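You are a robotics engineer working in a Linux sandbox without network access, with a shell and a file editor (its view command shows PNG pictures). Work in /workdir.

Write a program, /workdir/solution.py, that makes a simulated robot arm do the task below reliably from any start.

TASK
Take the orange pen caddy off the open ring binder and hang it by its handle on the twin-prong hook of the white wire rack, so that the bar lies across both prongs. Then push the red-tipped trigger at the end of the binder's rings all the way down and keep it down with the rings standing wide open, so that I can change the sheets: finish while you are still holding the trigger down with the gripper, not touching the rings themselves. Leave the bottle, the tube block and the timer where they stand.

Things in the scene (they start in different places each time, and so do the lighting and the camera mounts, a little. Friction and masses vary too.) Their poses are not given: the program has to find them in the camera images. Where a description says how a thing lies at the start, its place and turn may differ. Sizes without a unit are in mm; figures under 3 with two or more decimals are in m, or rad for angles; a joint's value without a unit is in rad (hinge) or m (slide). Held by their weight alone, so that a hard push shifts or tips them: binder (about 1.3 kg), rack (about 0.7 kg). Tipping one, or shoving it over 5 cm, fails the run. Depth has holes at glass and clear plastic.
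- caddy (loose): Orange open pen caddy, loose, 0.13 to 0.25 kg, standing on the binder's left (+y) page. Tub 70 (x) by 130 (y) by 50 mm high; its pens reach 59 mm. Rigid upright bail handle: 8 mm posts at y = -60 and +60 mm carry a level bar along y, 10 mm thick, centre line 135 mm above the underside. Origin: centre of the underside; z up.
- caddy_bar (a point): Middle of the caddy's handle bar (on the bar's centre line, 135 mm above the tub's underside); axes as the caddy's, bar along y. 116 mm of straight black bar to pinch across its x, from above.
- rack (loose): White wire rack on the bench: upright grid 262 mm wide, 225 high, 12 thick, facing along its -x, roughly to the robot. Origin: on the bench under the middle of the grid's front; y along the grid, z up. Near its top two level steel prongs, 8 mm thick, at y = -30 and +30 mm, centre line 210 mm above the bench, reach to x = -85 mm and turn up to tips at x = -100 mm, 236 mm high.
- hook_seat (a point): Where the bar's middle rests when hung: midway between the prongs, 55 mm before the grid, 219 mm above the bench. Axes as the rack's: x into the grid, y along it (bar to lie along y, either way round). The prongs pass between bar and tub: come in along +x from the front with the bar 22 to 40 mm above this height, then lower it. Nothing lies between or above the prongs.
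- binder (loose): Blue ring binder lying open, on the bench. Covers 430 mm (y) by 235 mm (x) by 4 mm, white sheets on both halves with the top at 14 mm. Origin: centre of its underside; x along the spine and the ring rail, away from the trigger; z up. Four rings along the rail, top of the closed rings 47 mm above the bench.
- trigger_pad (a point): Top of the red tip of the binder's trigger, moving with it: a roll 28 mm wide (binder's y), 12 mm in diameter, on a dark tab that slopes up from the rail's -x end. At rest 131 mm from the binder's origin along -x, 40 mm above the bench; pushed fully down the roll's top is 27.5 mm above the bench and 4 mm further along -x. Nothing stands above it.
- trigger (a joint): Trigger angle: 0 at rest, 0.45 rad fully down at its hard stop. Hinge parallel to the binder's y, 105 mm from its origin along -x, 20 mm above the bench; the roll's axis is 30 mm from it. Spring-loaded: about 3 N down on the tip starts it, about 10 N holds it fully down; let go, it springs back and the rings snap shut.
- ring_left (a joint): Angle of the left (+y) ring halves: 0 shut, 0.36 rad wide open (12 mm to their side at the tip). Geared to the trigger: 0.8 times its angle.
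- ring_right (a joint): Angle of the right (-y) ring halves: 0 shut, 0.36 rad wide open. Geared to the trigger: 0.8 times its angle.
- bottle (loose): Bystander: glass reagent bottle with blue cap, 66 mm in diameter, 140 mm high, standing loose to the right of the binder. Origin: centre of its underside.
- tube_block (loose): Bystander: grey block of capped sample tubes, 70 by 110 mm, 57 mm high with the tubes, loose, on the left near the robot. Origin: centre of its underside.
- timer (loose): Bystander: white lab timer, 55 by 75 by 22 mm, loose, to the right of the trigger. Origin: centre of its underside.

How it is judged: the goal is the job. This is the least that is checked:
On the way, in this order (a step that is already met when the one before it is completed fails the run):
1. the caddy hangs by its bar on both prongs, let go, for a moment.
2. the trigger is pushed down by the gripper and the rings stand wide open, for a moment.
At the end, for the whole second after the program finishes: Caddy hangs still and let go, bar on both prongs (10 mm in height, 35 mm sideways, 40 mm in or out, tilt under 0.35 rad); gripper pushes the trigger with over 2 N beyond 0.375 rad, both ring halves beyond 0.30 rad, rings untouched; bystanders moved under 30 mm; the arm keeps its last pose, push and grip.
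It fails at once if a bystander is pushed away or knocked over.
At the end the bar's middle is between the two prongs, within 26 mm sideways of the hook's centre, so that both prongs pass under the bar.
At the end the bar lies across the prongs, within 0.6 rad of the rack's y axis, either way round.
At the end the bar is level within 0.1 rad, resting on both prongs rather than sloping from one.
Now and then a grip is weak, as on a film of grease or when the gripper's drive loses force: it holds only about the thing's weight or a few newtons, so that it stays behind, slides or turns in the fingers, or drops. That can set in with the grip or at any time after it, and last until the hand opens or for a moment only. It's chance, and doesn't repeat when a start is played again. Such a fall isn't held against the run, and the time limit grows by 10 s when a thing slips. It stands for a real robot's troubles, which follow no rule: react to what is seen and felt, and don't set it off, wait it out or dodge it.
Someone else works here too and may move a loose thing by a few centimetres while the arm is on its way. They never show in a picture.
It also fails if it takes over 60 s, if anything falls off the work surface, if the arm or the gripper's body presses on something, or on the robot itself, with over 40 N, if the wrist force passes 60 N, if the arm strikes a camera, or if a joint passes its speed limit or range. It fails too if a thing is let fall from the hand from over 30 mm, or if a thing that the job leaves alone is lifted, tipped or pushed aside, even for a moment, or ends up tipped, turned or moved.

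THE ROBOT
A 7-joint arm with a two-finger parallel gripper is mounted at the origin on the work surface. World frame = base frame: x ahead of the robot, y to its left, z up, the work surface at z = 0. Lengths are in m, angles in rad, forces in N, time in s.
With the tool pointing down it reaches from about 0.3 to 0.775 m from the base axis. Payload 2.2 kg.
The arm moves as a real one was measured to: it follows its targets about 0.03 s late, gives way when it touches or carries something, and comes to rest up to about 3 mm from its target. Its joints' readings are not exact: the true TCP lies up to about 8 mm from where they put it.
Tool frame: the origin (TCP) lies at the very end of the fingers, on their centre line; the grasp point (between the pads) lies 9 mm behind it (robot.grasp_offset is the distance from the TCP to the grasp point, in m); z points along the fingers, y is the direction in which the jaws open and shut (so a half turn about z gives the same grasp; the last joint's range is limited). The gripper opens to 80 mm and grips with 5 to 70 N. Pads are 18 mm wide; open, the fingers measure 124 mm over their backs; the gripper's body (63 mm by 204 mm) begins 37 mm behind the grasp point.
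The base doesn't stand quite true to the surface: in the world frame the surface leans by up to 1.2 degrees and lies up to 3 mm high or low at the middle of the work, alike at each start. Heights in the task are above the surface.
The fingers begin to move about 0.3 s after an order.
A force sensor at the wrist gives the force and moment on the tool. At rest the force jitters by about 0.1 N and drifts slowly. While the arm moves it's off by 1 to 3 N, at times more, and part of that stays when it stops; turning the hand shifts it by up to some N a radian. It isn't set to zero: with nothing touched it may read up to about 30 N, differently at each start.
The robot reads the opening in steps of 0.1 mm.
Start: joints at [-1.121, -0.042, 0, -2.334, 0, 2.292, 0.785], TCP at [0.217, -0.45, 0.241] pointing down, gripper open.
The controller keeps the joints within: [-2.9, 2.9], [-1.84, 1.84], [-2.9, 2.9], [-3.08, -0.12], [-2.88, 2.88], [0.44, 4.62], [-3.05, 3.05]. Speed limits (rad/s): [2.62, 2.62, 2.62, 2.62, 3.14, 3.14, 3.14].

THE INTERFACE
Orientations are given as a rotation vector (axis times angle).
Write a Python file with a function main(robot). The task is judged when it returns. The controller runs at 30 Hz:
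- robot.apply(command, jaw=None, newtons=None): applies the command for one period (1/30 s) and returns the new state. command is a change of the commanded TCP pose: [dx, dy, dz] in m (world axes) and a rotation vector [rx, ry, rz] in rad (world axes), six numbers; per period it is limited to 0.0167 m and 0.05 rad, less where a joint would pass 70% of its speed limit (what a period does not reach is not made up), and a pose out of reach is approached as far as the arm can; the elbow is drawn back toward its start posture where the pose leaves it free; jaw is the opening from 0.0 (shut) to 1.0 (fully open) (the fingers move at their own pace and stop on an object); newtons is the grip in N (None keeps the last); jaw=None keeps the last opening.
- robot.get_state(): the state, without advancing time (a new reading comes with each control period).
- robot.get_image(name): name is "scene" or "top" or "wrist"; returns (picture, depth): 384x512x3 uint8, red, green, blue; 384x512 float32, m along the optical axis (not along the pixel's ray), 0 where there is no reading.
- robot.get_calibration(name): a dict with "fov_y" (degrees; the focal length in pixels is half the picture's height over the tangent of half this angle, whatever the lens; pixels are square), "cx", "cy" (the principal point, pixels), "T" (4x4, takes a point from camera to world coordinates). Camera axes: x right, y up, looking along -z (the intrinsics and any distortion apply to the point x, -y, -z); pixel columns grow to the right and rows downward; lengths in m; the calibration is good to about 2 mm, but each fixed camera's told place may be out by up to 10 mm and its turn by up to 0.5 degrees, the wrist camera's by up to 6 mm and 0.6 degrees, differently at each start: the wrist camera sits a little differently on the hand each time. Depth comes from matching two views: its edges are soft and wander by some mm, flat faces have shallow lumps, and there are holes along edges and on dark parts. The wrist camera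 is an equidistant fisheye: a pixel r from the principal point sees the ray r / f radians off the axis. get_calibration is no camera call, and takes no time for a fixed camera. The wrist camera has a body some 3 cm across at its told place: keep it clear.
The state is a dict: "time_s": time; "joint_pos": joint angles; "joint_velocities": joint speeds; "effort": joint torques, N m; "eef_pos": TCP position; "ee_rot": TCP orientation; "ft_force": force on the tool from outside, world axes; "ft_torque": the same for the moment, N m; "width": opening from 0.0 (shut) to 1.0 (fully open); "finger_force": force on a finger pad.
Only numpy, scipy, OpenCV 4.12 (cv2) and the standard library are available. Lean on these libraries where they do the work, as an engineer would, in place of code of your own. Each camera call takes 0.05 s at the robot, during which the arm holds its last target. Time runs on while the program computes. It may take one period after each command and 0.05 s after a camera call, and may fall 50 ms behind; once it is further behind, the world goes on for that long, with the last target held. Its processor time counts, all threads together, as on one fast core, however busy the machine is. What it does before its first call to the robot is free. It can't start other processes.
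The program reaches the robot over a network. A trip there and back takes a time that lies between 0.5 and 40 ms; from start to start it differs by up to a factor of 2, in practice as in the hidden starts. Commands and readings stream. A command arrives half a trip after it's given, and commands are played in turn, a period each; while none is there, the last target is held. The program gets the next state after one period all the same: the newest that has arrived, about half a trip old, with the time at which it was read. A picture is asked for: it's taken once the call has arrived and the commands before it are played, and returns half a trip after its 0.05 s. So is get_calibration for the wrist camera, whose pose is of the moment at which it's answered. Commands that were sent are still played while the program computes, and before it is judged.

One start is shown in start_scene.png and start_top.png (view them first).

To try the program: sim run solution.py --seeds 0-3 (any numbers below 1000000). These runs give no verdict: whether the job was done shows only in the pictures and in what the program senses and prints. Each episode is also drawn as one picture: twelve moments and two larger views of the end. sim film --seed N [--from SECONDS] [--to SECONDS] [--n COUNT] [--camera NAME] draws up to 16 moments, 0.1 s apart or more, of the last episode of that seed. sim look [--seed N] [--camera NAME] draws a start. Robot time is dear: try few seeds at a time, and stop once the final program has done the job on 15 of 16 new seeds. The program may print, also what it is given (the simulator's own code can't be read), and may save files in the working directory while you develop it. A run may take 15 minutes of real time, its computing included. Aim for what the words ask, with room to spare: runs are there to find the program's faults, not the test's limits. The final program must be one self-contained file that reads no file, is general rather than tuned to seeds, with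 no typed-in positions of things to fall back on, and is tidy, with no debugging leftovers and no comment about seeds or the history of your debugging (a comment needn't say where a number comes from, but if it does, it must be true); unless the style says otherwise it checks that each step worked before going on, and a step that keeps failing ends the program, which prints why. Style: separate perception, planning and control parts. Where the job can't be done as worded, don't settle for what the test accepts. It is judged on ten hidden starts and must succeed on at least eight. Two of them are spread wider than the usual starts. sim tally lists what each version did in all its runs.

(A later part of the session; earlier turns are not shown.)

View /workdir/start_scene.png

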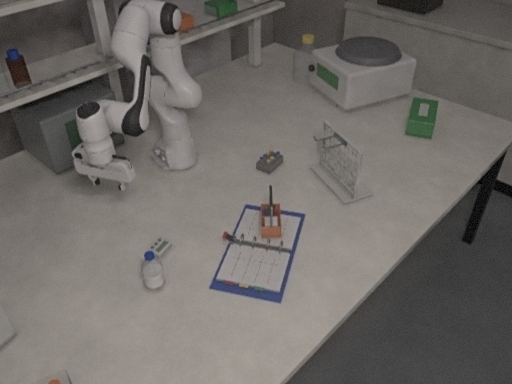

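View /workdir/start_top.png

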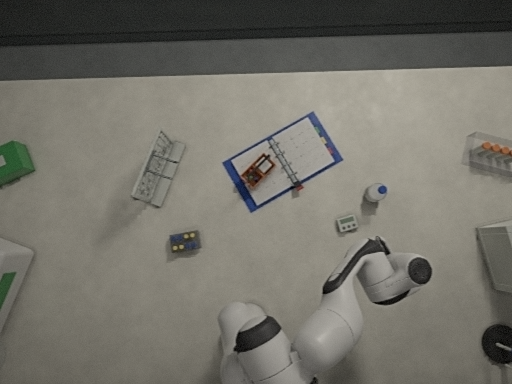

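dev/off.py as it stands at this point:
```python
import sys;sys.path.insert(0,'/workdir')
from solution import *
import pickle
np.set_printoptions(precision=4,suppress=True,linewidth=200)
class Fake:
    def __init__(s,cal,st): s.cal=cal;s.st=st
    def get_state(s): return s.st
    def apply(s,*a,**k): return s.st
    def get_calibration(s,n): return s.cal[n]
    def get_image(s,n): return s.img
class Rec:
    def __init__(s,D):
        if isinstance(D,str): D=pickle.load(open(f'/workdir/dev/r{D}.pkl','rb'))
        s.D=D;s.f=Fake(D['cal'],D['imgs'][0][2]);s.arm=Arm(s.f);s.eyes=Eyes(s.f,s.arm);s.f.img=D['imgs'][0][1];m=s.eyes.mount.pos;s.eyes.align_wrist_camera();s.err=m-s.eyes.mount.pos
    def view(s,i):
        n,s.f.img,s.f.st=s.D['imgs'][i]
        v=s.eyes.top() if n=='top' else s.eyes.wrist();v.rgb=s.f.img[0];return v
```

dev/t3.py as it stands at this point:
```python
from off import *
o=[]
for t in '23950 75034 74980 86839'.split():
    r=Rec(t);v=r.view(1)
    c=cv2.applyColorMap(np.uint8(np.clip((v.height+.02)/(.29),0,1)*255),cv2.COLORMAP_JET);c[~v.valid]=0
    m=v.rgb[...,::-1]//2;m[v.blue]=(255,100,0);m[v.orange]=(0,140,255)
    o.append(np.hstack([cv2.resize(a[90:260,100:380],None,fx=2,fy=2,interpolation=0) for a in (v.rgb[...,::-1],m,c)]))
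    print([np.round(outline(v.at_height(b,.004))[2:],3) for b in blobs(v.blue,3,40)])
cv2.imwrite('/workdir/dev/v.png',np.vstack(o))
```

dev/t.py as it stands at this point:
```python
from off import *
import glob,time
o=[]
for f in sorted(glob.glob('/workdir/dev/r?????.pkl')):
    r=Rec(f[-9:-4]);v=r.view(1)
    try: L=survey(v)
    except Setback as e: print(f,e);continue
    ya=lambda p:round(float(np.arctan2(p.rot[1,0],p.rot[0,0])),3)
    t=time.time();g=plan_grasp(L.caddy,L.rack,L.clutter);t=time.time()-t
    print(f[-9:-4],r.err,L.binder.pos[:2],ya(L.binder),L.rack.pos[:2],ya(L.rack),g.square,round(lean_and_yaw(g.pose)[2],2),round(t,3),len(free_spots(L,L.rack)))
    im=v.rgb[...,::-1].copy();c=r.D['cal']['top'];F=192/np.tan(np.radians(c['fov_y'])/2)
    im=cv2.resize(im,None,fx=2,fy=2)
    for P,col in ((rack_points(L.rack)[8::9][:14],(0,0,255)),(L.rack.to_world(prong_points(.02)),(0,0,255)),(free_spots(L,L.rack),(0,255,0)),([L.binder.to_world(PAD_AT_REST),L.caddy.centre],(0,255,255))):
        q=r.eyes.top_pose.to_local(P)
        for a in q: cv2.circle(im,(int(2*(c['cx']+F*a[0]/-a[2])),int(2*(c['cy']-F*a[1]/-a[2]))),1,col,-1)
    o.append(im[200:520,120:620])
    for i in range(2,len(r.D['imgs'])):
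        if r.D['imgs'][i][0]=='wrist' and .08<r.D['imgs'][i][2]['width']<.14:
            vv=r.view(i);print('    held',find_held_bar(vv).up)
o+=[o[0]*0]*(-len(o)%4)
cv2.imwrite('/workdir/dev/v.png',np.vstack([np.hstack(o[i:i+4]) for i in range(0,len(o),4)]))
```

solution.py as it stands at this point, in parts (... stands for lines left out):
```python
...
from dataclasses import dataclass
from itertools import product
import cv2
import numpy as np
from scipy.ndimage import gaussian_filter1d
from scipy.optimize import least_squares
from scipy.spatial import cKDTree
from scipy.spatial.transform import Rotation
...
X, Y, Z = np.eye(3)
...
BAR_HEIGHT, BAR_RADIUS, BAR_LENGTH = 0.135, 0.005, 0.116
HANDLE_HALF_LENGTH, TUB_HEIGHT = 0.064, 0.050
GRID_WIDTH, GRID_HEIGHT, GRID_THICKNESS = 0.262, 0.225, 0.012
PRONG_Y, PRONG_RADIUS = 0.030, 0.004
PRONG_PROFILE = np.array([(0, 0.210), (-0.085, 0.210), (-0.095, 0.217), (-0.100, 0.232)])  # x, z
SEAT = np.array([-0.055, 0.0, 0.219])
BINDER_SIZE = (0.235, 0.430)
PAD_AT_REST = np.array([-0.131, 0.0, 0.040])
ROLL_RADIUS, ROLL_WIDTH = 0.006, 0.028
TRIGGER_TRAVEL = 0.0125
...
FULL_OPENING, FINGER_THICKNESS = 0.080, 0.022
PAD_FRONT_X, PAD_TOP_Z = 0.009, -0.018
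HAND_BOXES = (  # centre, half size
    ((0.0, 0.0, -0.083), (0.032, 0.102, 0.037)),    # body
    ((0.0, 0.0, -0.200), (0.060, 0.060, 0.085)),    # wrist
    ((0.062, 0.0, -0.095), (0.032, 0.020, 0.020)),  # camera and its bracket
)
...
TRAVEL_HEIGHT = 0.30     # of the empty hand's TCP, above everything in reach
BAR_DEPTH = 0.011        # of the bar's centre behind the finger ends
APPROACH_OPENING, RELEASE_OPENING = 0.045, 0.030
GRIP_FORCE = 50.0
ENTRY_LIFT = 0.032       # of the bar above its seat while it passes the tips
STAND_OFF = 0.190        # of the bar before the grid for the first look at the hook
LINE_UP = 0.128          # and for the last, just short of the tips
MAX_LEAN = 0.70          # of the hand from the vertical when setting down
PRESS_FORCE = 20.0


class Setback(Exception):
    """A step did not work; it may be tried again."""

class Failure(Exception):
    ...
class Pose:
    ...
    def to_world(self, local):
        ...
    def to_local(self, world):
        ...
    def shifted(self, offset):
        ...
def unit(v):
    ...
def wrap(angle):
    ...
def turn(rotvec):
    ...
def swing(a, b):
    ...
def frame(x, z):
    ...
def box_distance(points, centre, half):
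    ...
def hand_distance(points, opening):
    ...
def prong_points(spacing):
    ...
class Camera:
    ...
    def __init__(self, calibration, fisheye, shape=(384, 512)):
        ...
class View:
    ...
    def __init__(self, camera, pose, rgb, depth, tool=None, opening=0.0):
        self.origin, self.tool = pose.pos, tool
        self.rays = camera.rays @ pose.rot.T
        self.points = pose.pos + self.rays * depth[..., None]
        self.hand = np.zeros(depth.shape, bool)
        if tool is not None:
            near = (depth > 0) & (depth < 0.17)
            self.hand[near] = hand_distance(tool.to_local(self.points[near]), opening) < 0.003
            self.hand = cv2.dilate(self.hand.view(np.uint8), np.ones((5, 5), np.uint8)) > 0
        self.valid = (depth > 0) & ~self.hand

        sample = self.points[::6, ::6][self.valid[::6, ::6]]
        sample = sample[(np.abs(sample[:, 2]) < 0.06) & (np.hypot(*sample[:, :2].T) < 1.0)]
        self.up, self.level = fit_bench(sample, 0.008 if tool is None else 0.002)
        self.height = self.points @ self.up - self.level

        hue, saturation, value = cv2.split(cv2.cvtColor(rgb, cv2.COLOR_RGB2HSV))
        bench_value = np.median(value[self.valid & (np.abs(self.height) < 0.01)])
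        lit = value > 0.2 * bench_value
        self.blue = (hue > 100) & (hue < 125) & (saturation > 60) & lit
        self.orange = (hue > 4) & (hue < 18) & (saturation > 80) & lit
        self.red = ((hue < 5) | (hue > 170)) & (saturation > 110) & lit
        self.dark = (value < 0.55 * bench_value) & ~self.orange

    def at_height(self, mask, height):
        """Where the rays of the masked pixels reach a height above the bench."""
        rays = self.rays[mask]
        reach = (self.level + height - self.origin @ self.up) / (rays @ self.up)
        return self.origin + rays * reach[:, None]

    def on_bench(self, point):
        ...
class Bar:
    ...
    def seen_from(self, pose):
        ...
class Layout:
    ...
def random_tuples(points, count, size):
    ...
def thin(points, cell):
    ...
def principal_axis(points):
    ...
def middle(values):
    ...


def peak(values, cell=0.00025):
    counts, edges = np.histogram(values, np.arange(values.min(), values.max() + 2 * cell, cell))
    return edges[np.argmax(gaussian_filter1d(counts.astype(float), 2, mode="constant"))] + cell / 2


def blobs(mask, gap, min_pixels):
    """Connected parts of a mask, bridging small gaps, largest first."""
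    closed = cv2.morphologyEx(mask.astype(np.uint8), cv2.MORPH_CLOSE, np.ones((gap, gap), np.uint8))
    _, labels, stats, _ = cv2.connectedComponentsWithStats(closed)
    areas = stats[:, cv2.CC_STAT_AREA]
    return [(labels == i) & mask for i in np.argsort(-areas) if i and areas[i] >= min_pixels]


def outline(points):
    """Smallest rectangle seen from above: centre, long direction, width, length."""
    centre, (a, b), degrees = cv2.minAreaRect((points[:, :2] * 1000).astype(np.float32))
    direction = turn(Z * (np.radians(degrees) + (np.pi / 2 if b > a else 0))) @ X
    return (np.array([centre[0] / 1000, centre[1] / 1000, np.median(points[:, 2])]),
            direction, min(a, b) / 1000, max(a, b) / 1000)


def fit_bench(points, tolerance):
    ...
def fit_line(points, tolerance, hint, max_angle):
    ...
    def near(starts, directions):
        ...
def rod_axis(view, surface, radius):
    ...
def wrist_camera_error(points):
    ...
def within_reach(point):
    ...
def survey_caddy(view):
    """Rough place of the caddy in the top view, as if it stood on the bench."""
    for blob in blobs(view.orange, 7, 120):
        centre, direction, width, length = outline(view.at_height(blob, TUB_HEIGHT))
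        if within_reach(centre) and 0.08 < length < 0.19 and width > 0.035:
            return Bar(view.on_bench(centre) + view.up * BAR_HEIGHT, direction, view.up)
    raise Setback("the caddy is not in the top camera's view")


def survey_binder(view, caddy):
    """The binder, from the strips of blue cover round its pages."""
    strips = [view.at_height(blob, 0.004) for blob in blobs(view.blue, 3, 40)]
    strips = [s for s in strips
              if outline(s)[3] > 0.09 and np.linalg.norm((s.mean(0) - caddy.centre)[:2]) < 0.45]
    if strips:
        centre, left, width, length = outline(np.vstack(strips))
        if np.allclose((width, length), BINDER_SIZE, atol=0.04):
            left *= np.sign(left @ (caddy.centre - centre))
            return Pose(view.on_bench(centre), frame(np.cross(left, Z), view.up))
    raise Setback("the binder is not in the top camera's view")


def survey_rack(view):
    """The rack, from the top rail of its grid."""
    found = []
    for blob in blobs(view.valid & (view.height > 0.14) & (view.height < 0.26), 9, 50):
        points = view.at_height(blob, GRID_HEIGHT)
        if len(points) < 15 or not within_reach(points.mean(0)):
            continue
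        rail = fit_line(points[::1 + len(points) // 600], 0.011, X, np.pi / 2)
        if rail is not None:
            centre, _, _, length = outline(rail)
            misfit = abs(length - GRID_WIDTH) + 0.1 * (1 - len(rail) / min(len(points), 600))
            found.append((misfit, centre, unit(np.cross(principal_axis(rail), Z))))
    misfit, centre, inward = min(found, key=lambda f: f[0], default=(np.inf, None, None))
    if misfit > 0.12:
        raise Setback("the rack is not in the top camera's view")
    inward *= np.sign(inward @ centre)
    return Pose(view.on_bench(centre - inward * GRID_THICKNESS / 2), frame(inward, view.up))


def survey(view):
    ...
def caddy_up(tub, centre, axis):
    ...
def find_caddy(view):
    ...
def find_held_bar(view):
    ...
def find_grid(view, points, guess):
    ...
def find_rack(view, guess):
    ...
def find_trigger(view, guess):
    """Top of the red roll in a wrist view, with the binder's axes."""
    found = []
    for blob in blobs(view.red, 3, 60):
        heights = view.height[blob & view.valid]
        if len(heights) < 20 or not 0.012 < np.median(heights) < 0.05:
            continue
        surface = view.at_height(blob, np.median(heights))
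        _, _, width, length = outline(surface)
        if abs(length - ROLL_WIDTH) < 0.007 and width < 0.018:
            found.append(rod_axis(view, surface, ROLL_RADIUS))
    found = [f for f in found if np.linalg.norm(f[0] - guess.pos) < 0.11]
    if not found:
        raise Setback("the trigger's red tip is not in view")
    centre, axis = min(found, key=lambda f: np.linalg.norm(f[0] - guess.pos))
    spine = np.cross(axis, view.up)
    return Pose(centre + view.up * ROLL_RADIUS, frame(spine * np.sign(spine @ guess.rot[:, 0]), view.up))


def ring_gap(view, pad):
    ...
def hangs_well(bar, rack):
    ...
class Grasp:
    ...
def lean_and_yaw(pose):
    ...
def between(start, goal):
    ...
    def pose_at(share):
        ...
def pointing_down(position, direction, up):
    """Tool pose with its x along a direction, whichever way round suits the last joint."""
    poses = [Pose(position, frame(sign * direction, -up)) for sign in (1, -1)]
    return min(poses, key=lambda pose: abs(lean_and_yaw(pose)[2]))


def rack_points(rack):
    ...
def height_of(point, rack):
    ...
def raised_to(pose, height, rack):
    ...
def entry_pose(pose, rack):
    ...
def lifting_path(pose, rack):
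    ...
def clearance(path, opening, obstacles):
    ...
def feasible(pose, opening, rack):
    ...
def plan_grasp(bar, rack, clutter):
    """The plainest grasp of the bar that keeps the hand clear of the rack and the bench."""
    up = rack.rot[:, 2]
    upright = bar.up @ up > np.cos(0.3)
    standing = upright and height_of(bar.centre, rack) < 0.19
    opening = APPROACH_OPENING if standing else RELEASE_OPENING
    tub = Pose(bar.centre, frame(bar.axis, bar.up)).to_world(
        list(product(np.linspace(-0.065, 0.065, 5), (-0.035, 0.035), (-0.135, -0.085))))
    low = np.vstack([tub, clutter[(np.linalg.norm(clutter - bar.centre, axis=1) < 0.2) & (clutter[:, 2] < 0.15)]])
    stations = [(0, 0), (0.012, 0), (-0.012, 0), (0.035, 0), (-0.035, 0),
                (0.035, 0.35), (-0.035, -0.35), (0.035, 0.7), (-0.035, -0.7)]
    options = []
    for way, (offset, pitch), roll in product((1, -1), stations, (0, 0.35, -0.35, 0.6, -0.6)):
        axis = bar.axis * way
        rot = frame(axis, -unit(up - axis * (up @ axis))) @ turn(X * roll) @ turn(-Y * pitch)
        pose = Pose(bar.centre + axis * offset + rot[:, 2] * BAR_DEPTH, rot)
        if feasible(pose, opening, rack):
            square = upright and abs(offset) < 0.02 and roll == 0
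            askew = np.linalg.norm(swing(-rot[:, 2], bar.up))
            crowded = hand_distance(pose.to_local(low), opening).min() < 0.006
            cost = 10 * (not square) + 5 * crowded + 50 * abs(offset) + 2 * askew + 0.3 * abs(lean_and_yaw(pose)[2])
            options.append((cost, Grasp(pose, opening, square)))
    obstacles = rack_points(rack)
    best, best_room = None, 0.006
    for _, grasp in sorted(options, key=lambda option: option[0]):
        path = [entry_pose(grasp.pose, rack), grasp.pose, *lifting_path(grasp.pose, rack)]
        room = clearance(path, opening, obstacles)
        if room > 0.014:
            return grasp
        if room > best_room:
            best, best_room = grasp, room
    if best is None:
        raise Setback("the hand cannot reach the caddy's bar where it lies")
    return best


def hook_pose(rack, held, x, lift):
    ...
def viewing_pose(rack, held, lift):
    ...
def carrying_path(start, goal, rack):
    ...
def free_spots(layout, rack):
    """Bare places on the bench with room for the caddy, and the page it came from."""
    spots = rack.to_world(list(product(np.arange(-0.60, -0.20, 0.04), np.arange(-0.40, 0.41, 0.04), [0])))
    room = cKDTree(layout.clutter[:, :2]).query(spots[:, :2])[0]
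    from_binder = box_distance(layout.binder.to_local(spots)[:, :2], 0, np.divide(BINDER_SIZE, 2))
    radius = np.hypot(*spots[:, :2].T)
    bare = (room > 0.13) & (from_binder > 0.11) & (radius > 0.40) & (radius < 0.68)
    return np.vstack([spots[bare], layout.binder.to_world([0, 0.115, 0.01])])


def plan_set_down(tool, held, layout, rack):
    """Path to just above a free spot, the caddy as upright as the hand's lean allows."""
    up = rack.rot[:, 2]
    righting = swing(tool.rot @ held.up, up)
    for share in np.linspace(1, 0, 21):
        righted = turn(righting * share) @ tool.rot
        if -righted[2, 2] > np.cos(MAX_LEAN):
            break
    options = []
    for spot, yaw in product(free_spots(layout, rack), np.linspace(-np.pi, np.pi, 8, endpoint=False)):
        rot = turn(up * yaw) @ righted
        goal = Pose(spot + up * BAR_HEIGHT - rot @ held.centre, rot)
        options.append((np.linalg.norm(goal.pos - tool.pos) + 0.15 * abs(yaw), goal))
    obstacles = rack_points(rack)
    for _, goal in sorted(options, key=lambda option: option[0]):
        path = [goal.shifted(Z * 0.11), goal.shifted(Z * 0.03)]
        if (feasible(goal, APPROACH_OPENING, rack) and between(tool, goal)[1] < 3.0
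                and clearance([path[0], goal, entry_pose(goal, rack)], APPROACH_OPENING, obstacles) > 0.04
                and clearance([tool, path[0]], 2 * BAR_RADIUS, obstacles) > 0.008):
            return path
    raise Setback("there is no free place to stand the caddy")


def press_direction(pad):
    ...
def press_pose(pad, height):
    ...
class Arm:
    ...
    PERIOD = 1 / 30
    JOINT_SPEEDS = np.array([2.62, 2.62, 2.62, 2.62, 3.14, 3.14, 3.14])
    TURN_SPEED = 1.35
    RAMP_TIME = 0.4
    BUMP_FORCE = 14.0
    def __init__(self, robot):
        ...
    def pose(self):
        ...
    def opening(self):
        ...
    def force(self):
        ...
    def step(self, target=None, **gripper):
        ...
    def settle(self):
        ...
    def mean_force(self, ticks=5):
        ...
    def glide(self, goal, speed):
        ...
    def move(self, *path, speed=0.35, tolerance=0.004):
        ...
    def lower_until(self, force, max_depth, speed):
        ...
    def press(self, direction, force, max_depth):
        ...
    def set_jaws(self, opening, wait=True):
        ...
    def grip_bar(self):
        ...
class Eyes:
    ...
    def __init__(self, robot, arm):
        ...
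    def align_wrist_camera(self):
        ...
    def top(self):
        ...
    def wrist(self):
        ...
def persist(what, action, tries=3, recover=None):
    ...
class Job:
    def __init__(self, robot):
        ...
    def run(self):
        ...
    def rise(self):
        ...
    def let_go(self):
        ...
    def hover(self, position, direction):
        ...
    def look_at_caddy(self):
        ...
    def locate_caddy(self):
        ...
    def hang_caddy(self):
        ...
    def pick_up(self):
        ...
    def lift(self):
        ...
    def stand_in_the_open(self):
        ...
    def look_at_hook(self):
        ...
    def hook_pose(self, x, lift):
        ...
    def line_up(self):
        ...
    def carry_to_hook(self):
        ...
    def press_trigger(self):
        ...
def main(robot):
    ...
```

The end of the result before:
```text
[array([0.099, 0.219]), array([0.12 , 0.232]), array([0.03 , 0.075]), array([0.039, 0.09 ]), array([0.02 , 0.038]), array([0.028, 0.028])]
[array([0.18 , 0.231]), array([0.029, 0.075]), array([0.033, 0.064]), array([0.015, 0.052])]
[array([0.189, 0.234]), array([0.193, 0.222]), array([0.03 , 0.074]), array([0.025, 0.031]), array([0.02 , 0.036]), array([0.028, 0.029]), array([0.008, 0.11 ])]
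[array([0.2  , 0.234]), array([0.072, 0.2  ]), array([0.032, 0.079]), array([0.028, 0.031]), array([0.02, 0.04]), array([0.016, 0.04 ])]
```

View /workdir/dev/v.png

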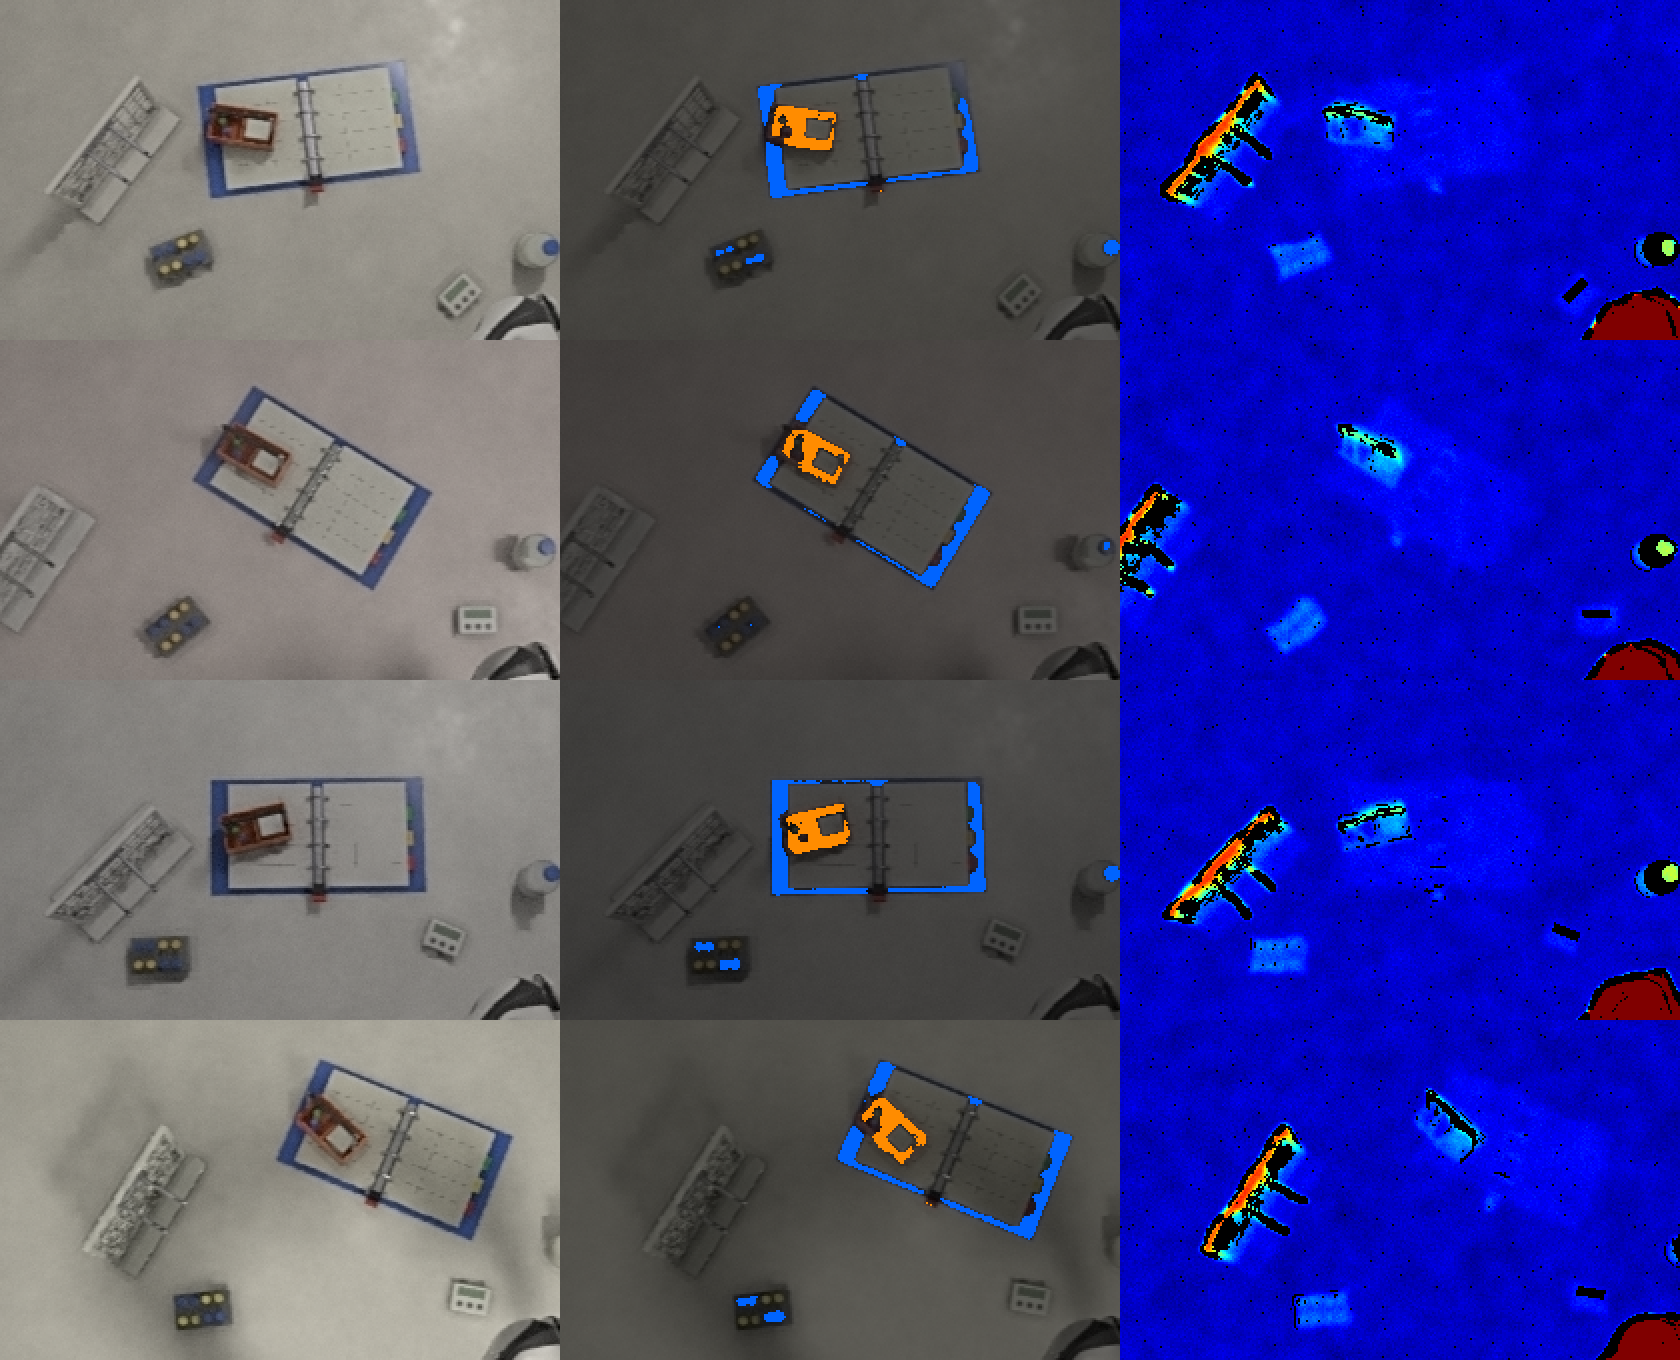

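```bash
cd /workdir; python3 - <<'E'
exec(open('dev/ed.py').read())
between("def blobs","def outline",'''def blobs(mask, gap, min_pixels):
    """Connected parts of a mask, bridging small gaps, largest first."""
    _, labels = cv2.connectedComponents(cv2.dilate(mask.astype(np.uint8), np.ones((gap, gap), np.uint8)))
    areas = np.bincount(labels[mask], minlength=1)
    return [(labels == i) & mask for i in np.argsort(-areas) if areas[i] >= min_pixels]


''')
between("        hue, saturation, value =","    def at_height",'''        bench_colour = np.median(rgb[::4, ::4][(self.valid & (np.abs(self.height) < 0.01))[::4, ::4]], 0)
        balanced = (rgb / bench_colour).astype(np.float32)
        hue, saturation, value = cv2.split(cv2.cvtColor(balanced, cv2.COLOR_RGB2HSV))
        hue = (hue + 180) % 360 - 180
        self.blueness = saturation * (np.abs(hue + 135) < 30)
        self.orange = (hue > 7) & (hue < 38) & (saturation > 0.28) & (value > 0.2)
        self.red = (hue > -22) & (hue < 10) & (saturation > 0.38) & (value > 0.2)
        self.dark = (value < 0.55) & ~self.orange

''')
rep("blobs(view.orange, 7, 120)","blobs(view.orange | view.red, 5, 120)")
between("def survey_binder","def survey_rack",'''def survey_binder(view, caddy):
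    """The binder: the best match of its blue border on a map of the bench round the caddy."""
    cell, size = 0.007, 140
    corner = caddy.centre[:2] - cell * size / 2
    places = view.at_height(view.blueness >= 0, 0.004)[:, :2] - corner
    sums, counts = (np.histogram2d(*places.T, size, [(0, cell * size)] * 2, weights=weights)[0]
                    for weights in (np.minimum(view.blueness, 0.35).ravel(), None))
    blue = (sums / np.maximum(counts, 1)).astype(np.float32)
    offsets = np.dstack([*(np.indices((75, 75)) - 37) * cell, np.zeros((75, 75))])
    half = np.divide(BINDER_SIZE, 2)
    matches = []
    for yaw in np.arange(0, np.pi, 0.04):
        local = np.abs(offsets @ turn(Z * yaw))[..., :2]
        border = np.all(local < half, -1) & np.any(local > half - (0.010, 0.030), -1)
        scores = cv2.matchTemplate(blue, border.astype(np.float32), cv2.TM_CCOEFF_NORMED)
        matches.append((scores.max(), yaw, np.unravel_index(scores.argmax(), scores.shape)))
    score, yaw, index = max(matches)
    if score < 0.3:
        raise Setback("the binder is not in the top camera's view")
    centre = view.on_bench(np.r_[corner + (np.array(index) + 37.5) * cell, 0])
    spine, left, _ = turn(Z * yaw).T
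    return Pose(centre, frame(spine * np.sign(left @ (caddy.centre - centre)), view.up))


''')
rep("(view.height < 0.26), 9, 50)","(view.height < 0.26), 11, 50)")
rep("blobs(view.red, 3, 60)","blobs(view.red, 3, 60)")
rep("MAX_LEAN =","EASY_TWIST = 0.6         # of the last joint: leaves room both at the caddy and at the hook\nMAX_LEAN =")
rep("abs(lean_and_yaw(pose)[2]))","abs(lean_and_yaw(pose)[2] - EASY_TWIST))")
rep("""            cost = 10 * (not square) + 5 * crowded + 50 * abs(offset) + 2 * askew + 0.3 * abs(lean_and_yaw(pose)[2])
""","""            twist = abs(lean_and_yaw(pose)[2] - EASY_TWIST)
            cost = 10 * (not square) + 5 * crowded + 50 * abs(offset) + 2 * askew + 0.3 * twist
""")
rep("(room > 0.13) & (from_binder > 0.11) & (radius > 0.40)","(room > 0.12) & (from_binder > 0.11) & (radius > 0.37)")
rep("layout.binder.to_world([0, 0.115, 0.01])])","layout.binder.to_world([(0, 0.115, 0.014), (0, -0.115, 0.014)])])")
rep("with room for the caddy, and the page it came from.","with room for the caddy, and the binder's two pages.")
rep("""    obstacles = rack_points(rack)
    for _, goal in""","""    obstacles = rack_points(rack)
    low = layout.clutter[(layout.clutter[:, 2] > 0.05) & (layout.clutter[:, 2] < 0.16)]
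    for _, goal in""")
rep("""                and clearance([path[0], goal, entry""","""                and hand_distance(goal.to_local(low), APPROACH_OPENING).min(initial=1) > 0.03
                and clearance([path[0], goal, entry""")
save()
E
python3 dev/t.py | grep -v held
cat > dev/t3.py <<'E'
from off import *
import glob,time,solution as S
mt=cv2.matchTemplate
for f in sorted(glob.glob('/workdir/dev/r?????.pkl')):
    r=Rec(f[-9:-4]);v=r.view(1);sc=[]
    def g(*a): o=mt(*a);sc.append(o.max());return o
    cv2.matchTemplate=g;t=time.time();survey(v);t=time.time()-t
    out=f'{f[-9:-4]} score {max(sc):.2f} t {t:.2f}'
    for i in (1,2,len(r.D['imgs'])-2):
        if i<1 or i>=len(r.D['imgs']):continue
        v=r.view(i);bc=np.median(v.rgb[v.valid&(abs(v.height)<.01)],0);h,s,val=cv2.split(cv2.cvtColor((v.rgb/bc).astype(np.float32),cv2.COLOR_RGB2HSV));h=(h+180)%360-180
        b=blobs((h>-25)&(h<45)&(s>.25)&(val>.15),3,50)[0]
        out+=f' | h{np.percentile(h[b],[5,50,95]).round()} s{np.percentile(s[b],[10,50]).round(2)}'
    print(out)
E
python3 dev/t3.py
```

View /workdir/dev/v.png

```text
00382 [-0.0006 -0.0013 -0.0014] [ 0.614 -0.08 ] -0.381 [0.4655 0.2927] 0.948 True 0.64 0.045 2
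02776 [-0.0005  0.0027 -0.0019] [ 0.6595 -0.1415] 0.4 [0.4673 0.2668] 0.815 True 1.58 0.046 8
04893 [-0.002  -0.0018 -0.0014] [ 0.617  -0.0908] 0.24 [0.4664 0.2811] 0.914 True 0.84 0.037 4
12112 [-0.0033 -0.0007 -0.0034] [ 0.6697 -0.2248] 0.2 [0.5555 0.3514] 1.137 True 1.4 0.035 16
15118 [-0.0029  0.0012  0.0016] [ 0.6599 -0.1419] 0.2 [0.5122 0.2779] 0.832 True 1.32 0.042 11
20358 [0.003  0.0019 0.0031] [ 0.664 -0.21 ] -0.301 [0.519  0.3348] 0.918 True 0.17 0.026 24
20517 [-0.0041 -0.0032  0.0024] [ 0.5656 -0.0616] -0.022 [0.4999 0.3212] 0.936 True 1.04 0.038 2
23950 [-0.0014  0.0008 -0.0049] [ 0.6387 -0.0502] 0.16 [0.5673 0.318 ] 0.943 True 0.52 0.053 13
33365 [-0.0003  0.0031 -0.0031] [ 0.6491 -0.0236] -0.021 [0.5586 0.3094] 1.202 True 0.14 0.04 7
52870 [ 0.0003  0.0009 -0.0029] [ 0.6268 -0.1883] -0.301 [0.6103 0.2838] 1.045 True 0.25 0.039 9
56038 [-0.0003  0.0024 -0.0044] [ 0.5865 -0.1204] -0.181 [0.5515 0.4345] 1.191 True 0.44 0.038 4
57794 [ 0.0003  0.0008 -0.0024] [ 0.5533 -0.1946] -0.022 [0.4917 0.4149] 0.916 True 1.42 0.036 16
70773 [ 0.0022  0.0001 -0.0041] [ 0.6571 -0.1377] -0.582 [0.6526 0.287 ] 1.012 True -0.12 0.028 16
73128 [ 0.0011 -0.005  -0.0039] [ 0.5536 -0.0117] -0.342 [0.598  0.3093] 1.196 True 0.16 0.024 2
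74980 [-0.0025  0.0019 -0.0016] [ 0.585  -0.0639] 0.04 [0.479 0.309] 0.855 True 0.93 0.055 4
75034 [-0.0021 -0.0027 -0.0004] [ 0.6398 -0.0542] -0.542 [0.4732 0.4877] 0.974 True 0.23 0.031 27
86839 [-0.0051  0.0018  0.0014] [ 0.6574 -0.2131] -0.381 [0.5272 0.2799] 0.991 True 0.13 0.034 15
93157 [-0.0033  0.0014 -0.0049] [ 0.621  -0.0832] -0.302 [0.5247 0.3817] 1.159 True 0.52 0.027 4
93653 [ 0.0013  0.0003 -0.0014] [ 0.6105 -0.1743] -0.142 [0.5283 0.4491] 1.1 True 0.33 0.058 13
94674 [-0.0029  0.0029 -0.0031] [ 0.6533 -0.1002] -0.302 [0.4857 0.4552] 0.791 True 0.74 0.041 52
95733 [ 0.0034 -0.0007 -0.0039] [ 0.62   -0.2066] -0.022 [0.6006 0.3492] 1.056 True 1.01 0.036 8
96593 [0.0005 0.0003 0.0044] [ 0.5842 -0.1852] -0.341 [0.5299 0.4751] 0.993 True 0.24 0.025 24
96605 [-0.0049  0.001   0.0004] [ 0.681  -0.1004] -0.221 [0.5601 0.4057] 0.887 True 0.04 0.023 37
00382 score 0.76 t 0.24 | h[ 7. 17. 24.] s[0.29 0.4 ] | h[ 6. 16. 23.] s[0.3 0.4] | h[ 6. 16. 23.] s[0.3 0.4]
02776 score 0.78 t 0.24 | h[ 0. 15. 21.] s[0.28 0.43]
04893 score 0.82 t 0.24 | h[24. 27. 31.] s[0.34 0.53]
12112 score 0.83 t 0.23 | h[ 2. 14. 20.] s[0.27 0.39]
15118 score 0.75 t 0.24 | h[-1. 18. 23.] s[0.28 0.39]
20358 score 0.81 t 0.19 | h[-0. 14. 20.] s[0.28 0.41] | h[ 6. 15. 17.] s[0.36 0.61] | h[-3.  0.  2.] s[0.48 0.6 ]
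20517 score 0.85 t 0.18 | h[ 8. 15. 18.] s[0.26 0.34]
23950 score 0.76 t 0.17 | h[-7. 17. 25.] s[0.29 0.41]
33365 score 0.80 t 0.16 | h[ 4. 17. 20.] s[0.27 0.34]
52870 score 0.80 t 0.18 | h[ 4. 17. 25.] s[0.28 0.46] | h[ 5. 18. 20.] s[0.37 0.63] | h[-3. -0.  3.] s[0.42 0.62]
56038 score 0.82 t 0.17 | h[ 9. 20. 25.] s[0.27 0.34] | h[ 9. 20. 24.] s[0.36 0.6 ] | h[ 2. 21. 23.] s[0.38 0.65]
57794 score 0.78 t 0.16 | h[ 2. 17. 21.] s[0.28 0.45]
70773 score 0.81 t 0.16 | h[ 5. 18. 25.] s[0.28 0.42]
73128 score 0.81 t 0.18 | h[20. 22. 25.] s[0.3  0.43]
74980 score 0.81 t 0.26 | h[23. 26. 29.] s[0.38 0.57]
75034 score 0.79 t 0.21 | h[ 3. 17. 23.] s[0.26 0.34]
86839 score 0.76 t 0.27 | h[-11.  17.  24.] s[0.28 0.4 ]
93157 score 0.78 t 0.19 | h[ 3. 15. 26.] s[0.28 0.4 ]
93653 score 0.80 t 0.16 | h[18. 20. 21.] s[0.32 0.49]
94674 score 0.76 t 0.15 | h[ 5. 18. 28.] s[0.29 0.38] | h[ 6. 18. 21.] s[0.37 0.62] | h[-3.  0.  5.] s[0.4  0.59]
95733 score 0.82 t 0.16 | h[ 1. 13. 18.] s[0.27 0.33]
96593 score 0.81 t 0.21 | h[ 4. 17. 25.] s[0.29 0.46] | h[ 7. 15. 19.] s[0.33 0.5 ] | h[-4.  0.  1.] s[0.35 0.49]
96605 score 0.79 t 0.20 | h[ 2. 20. 25.] s[0.28 0.41] | h[ 5. 20. 23.] s[0.36 0.63] | h[-6. -1.  1.] s[0.46 0.61]
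```

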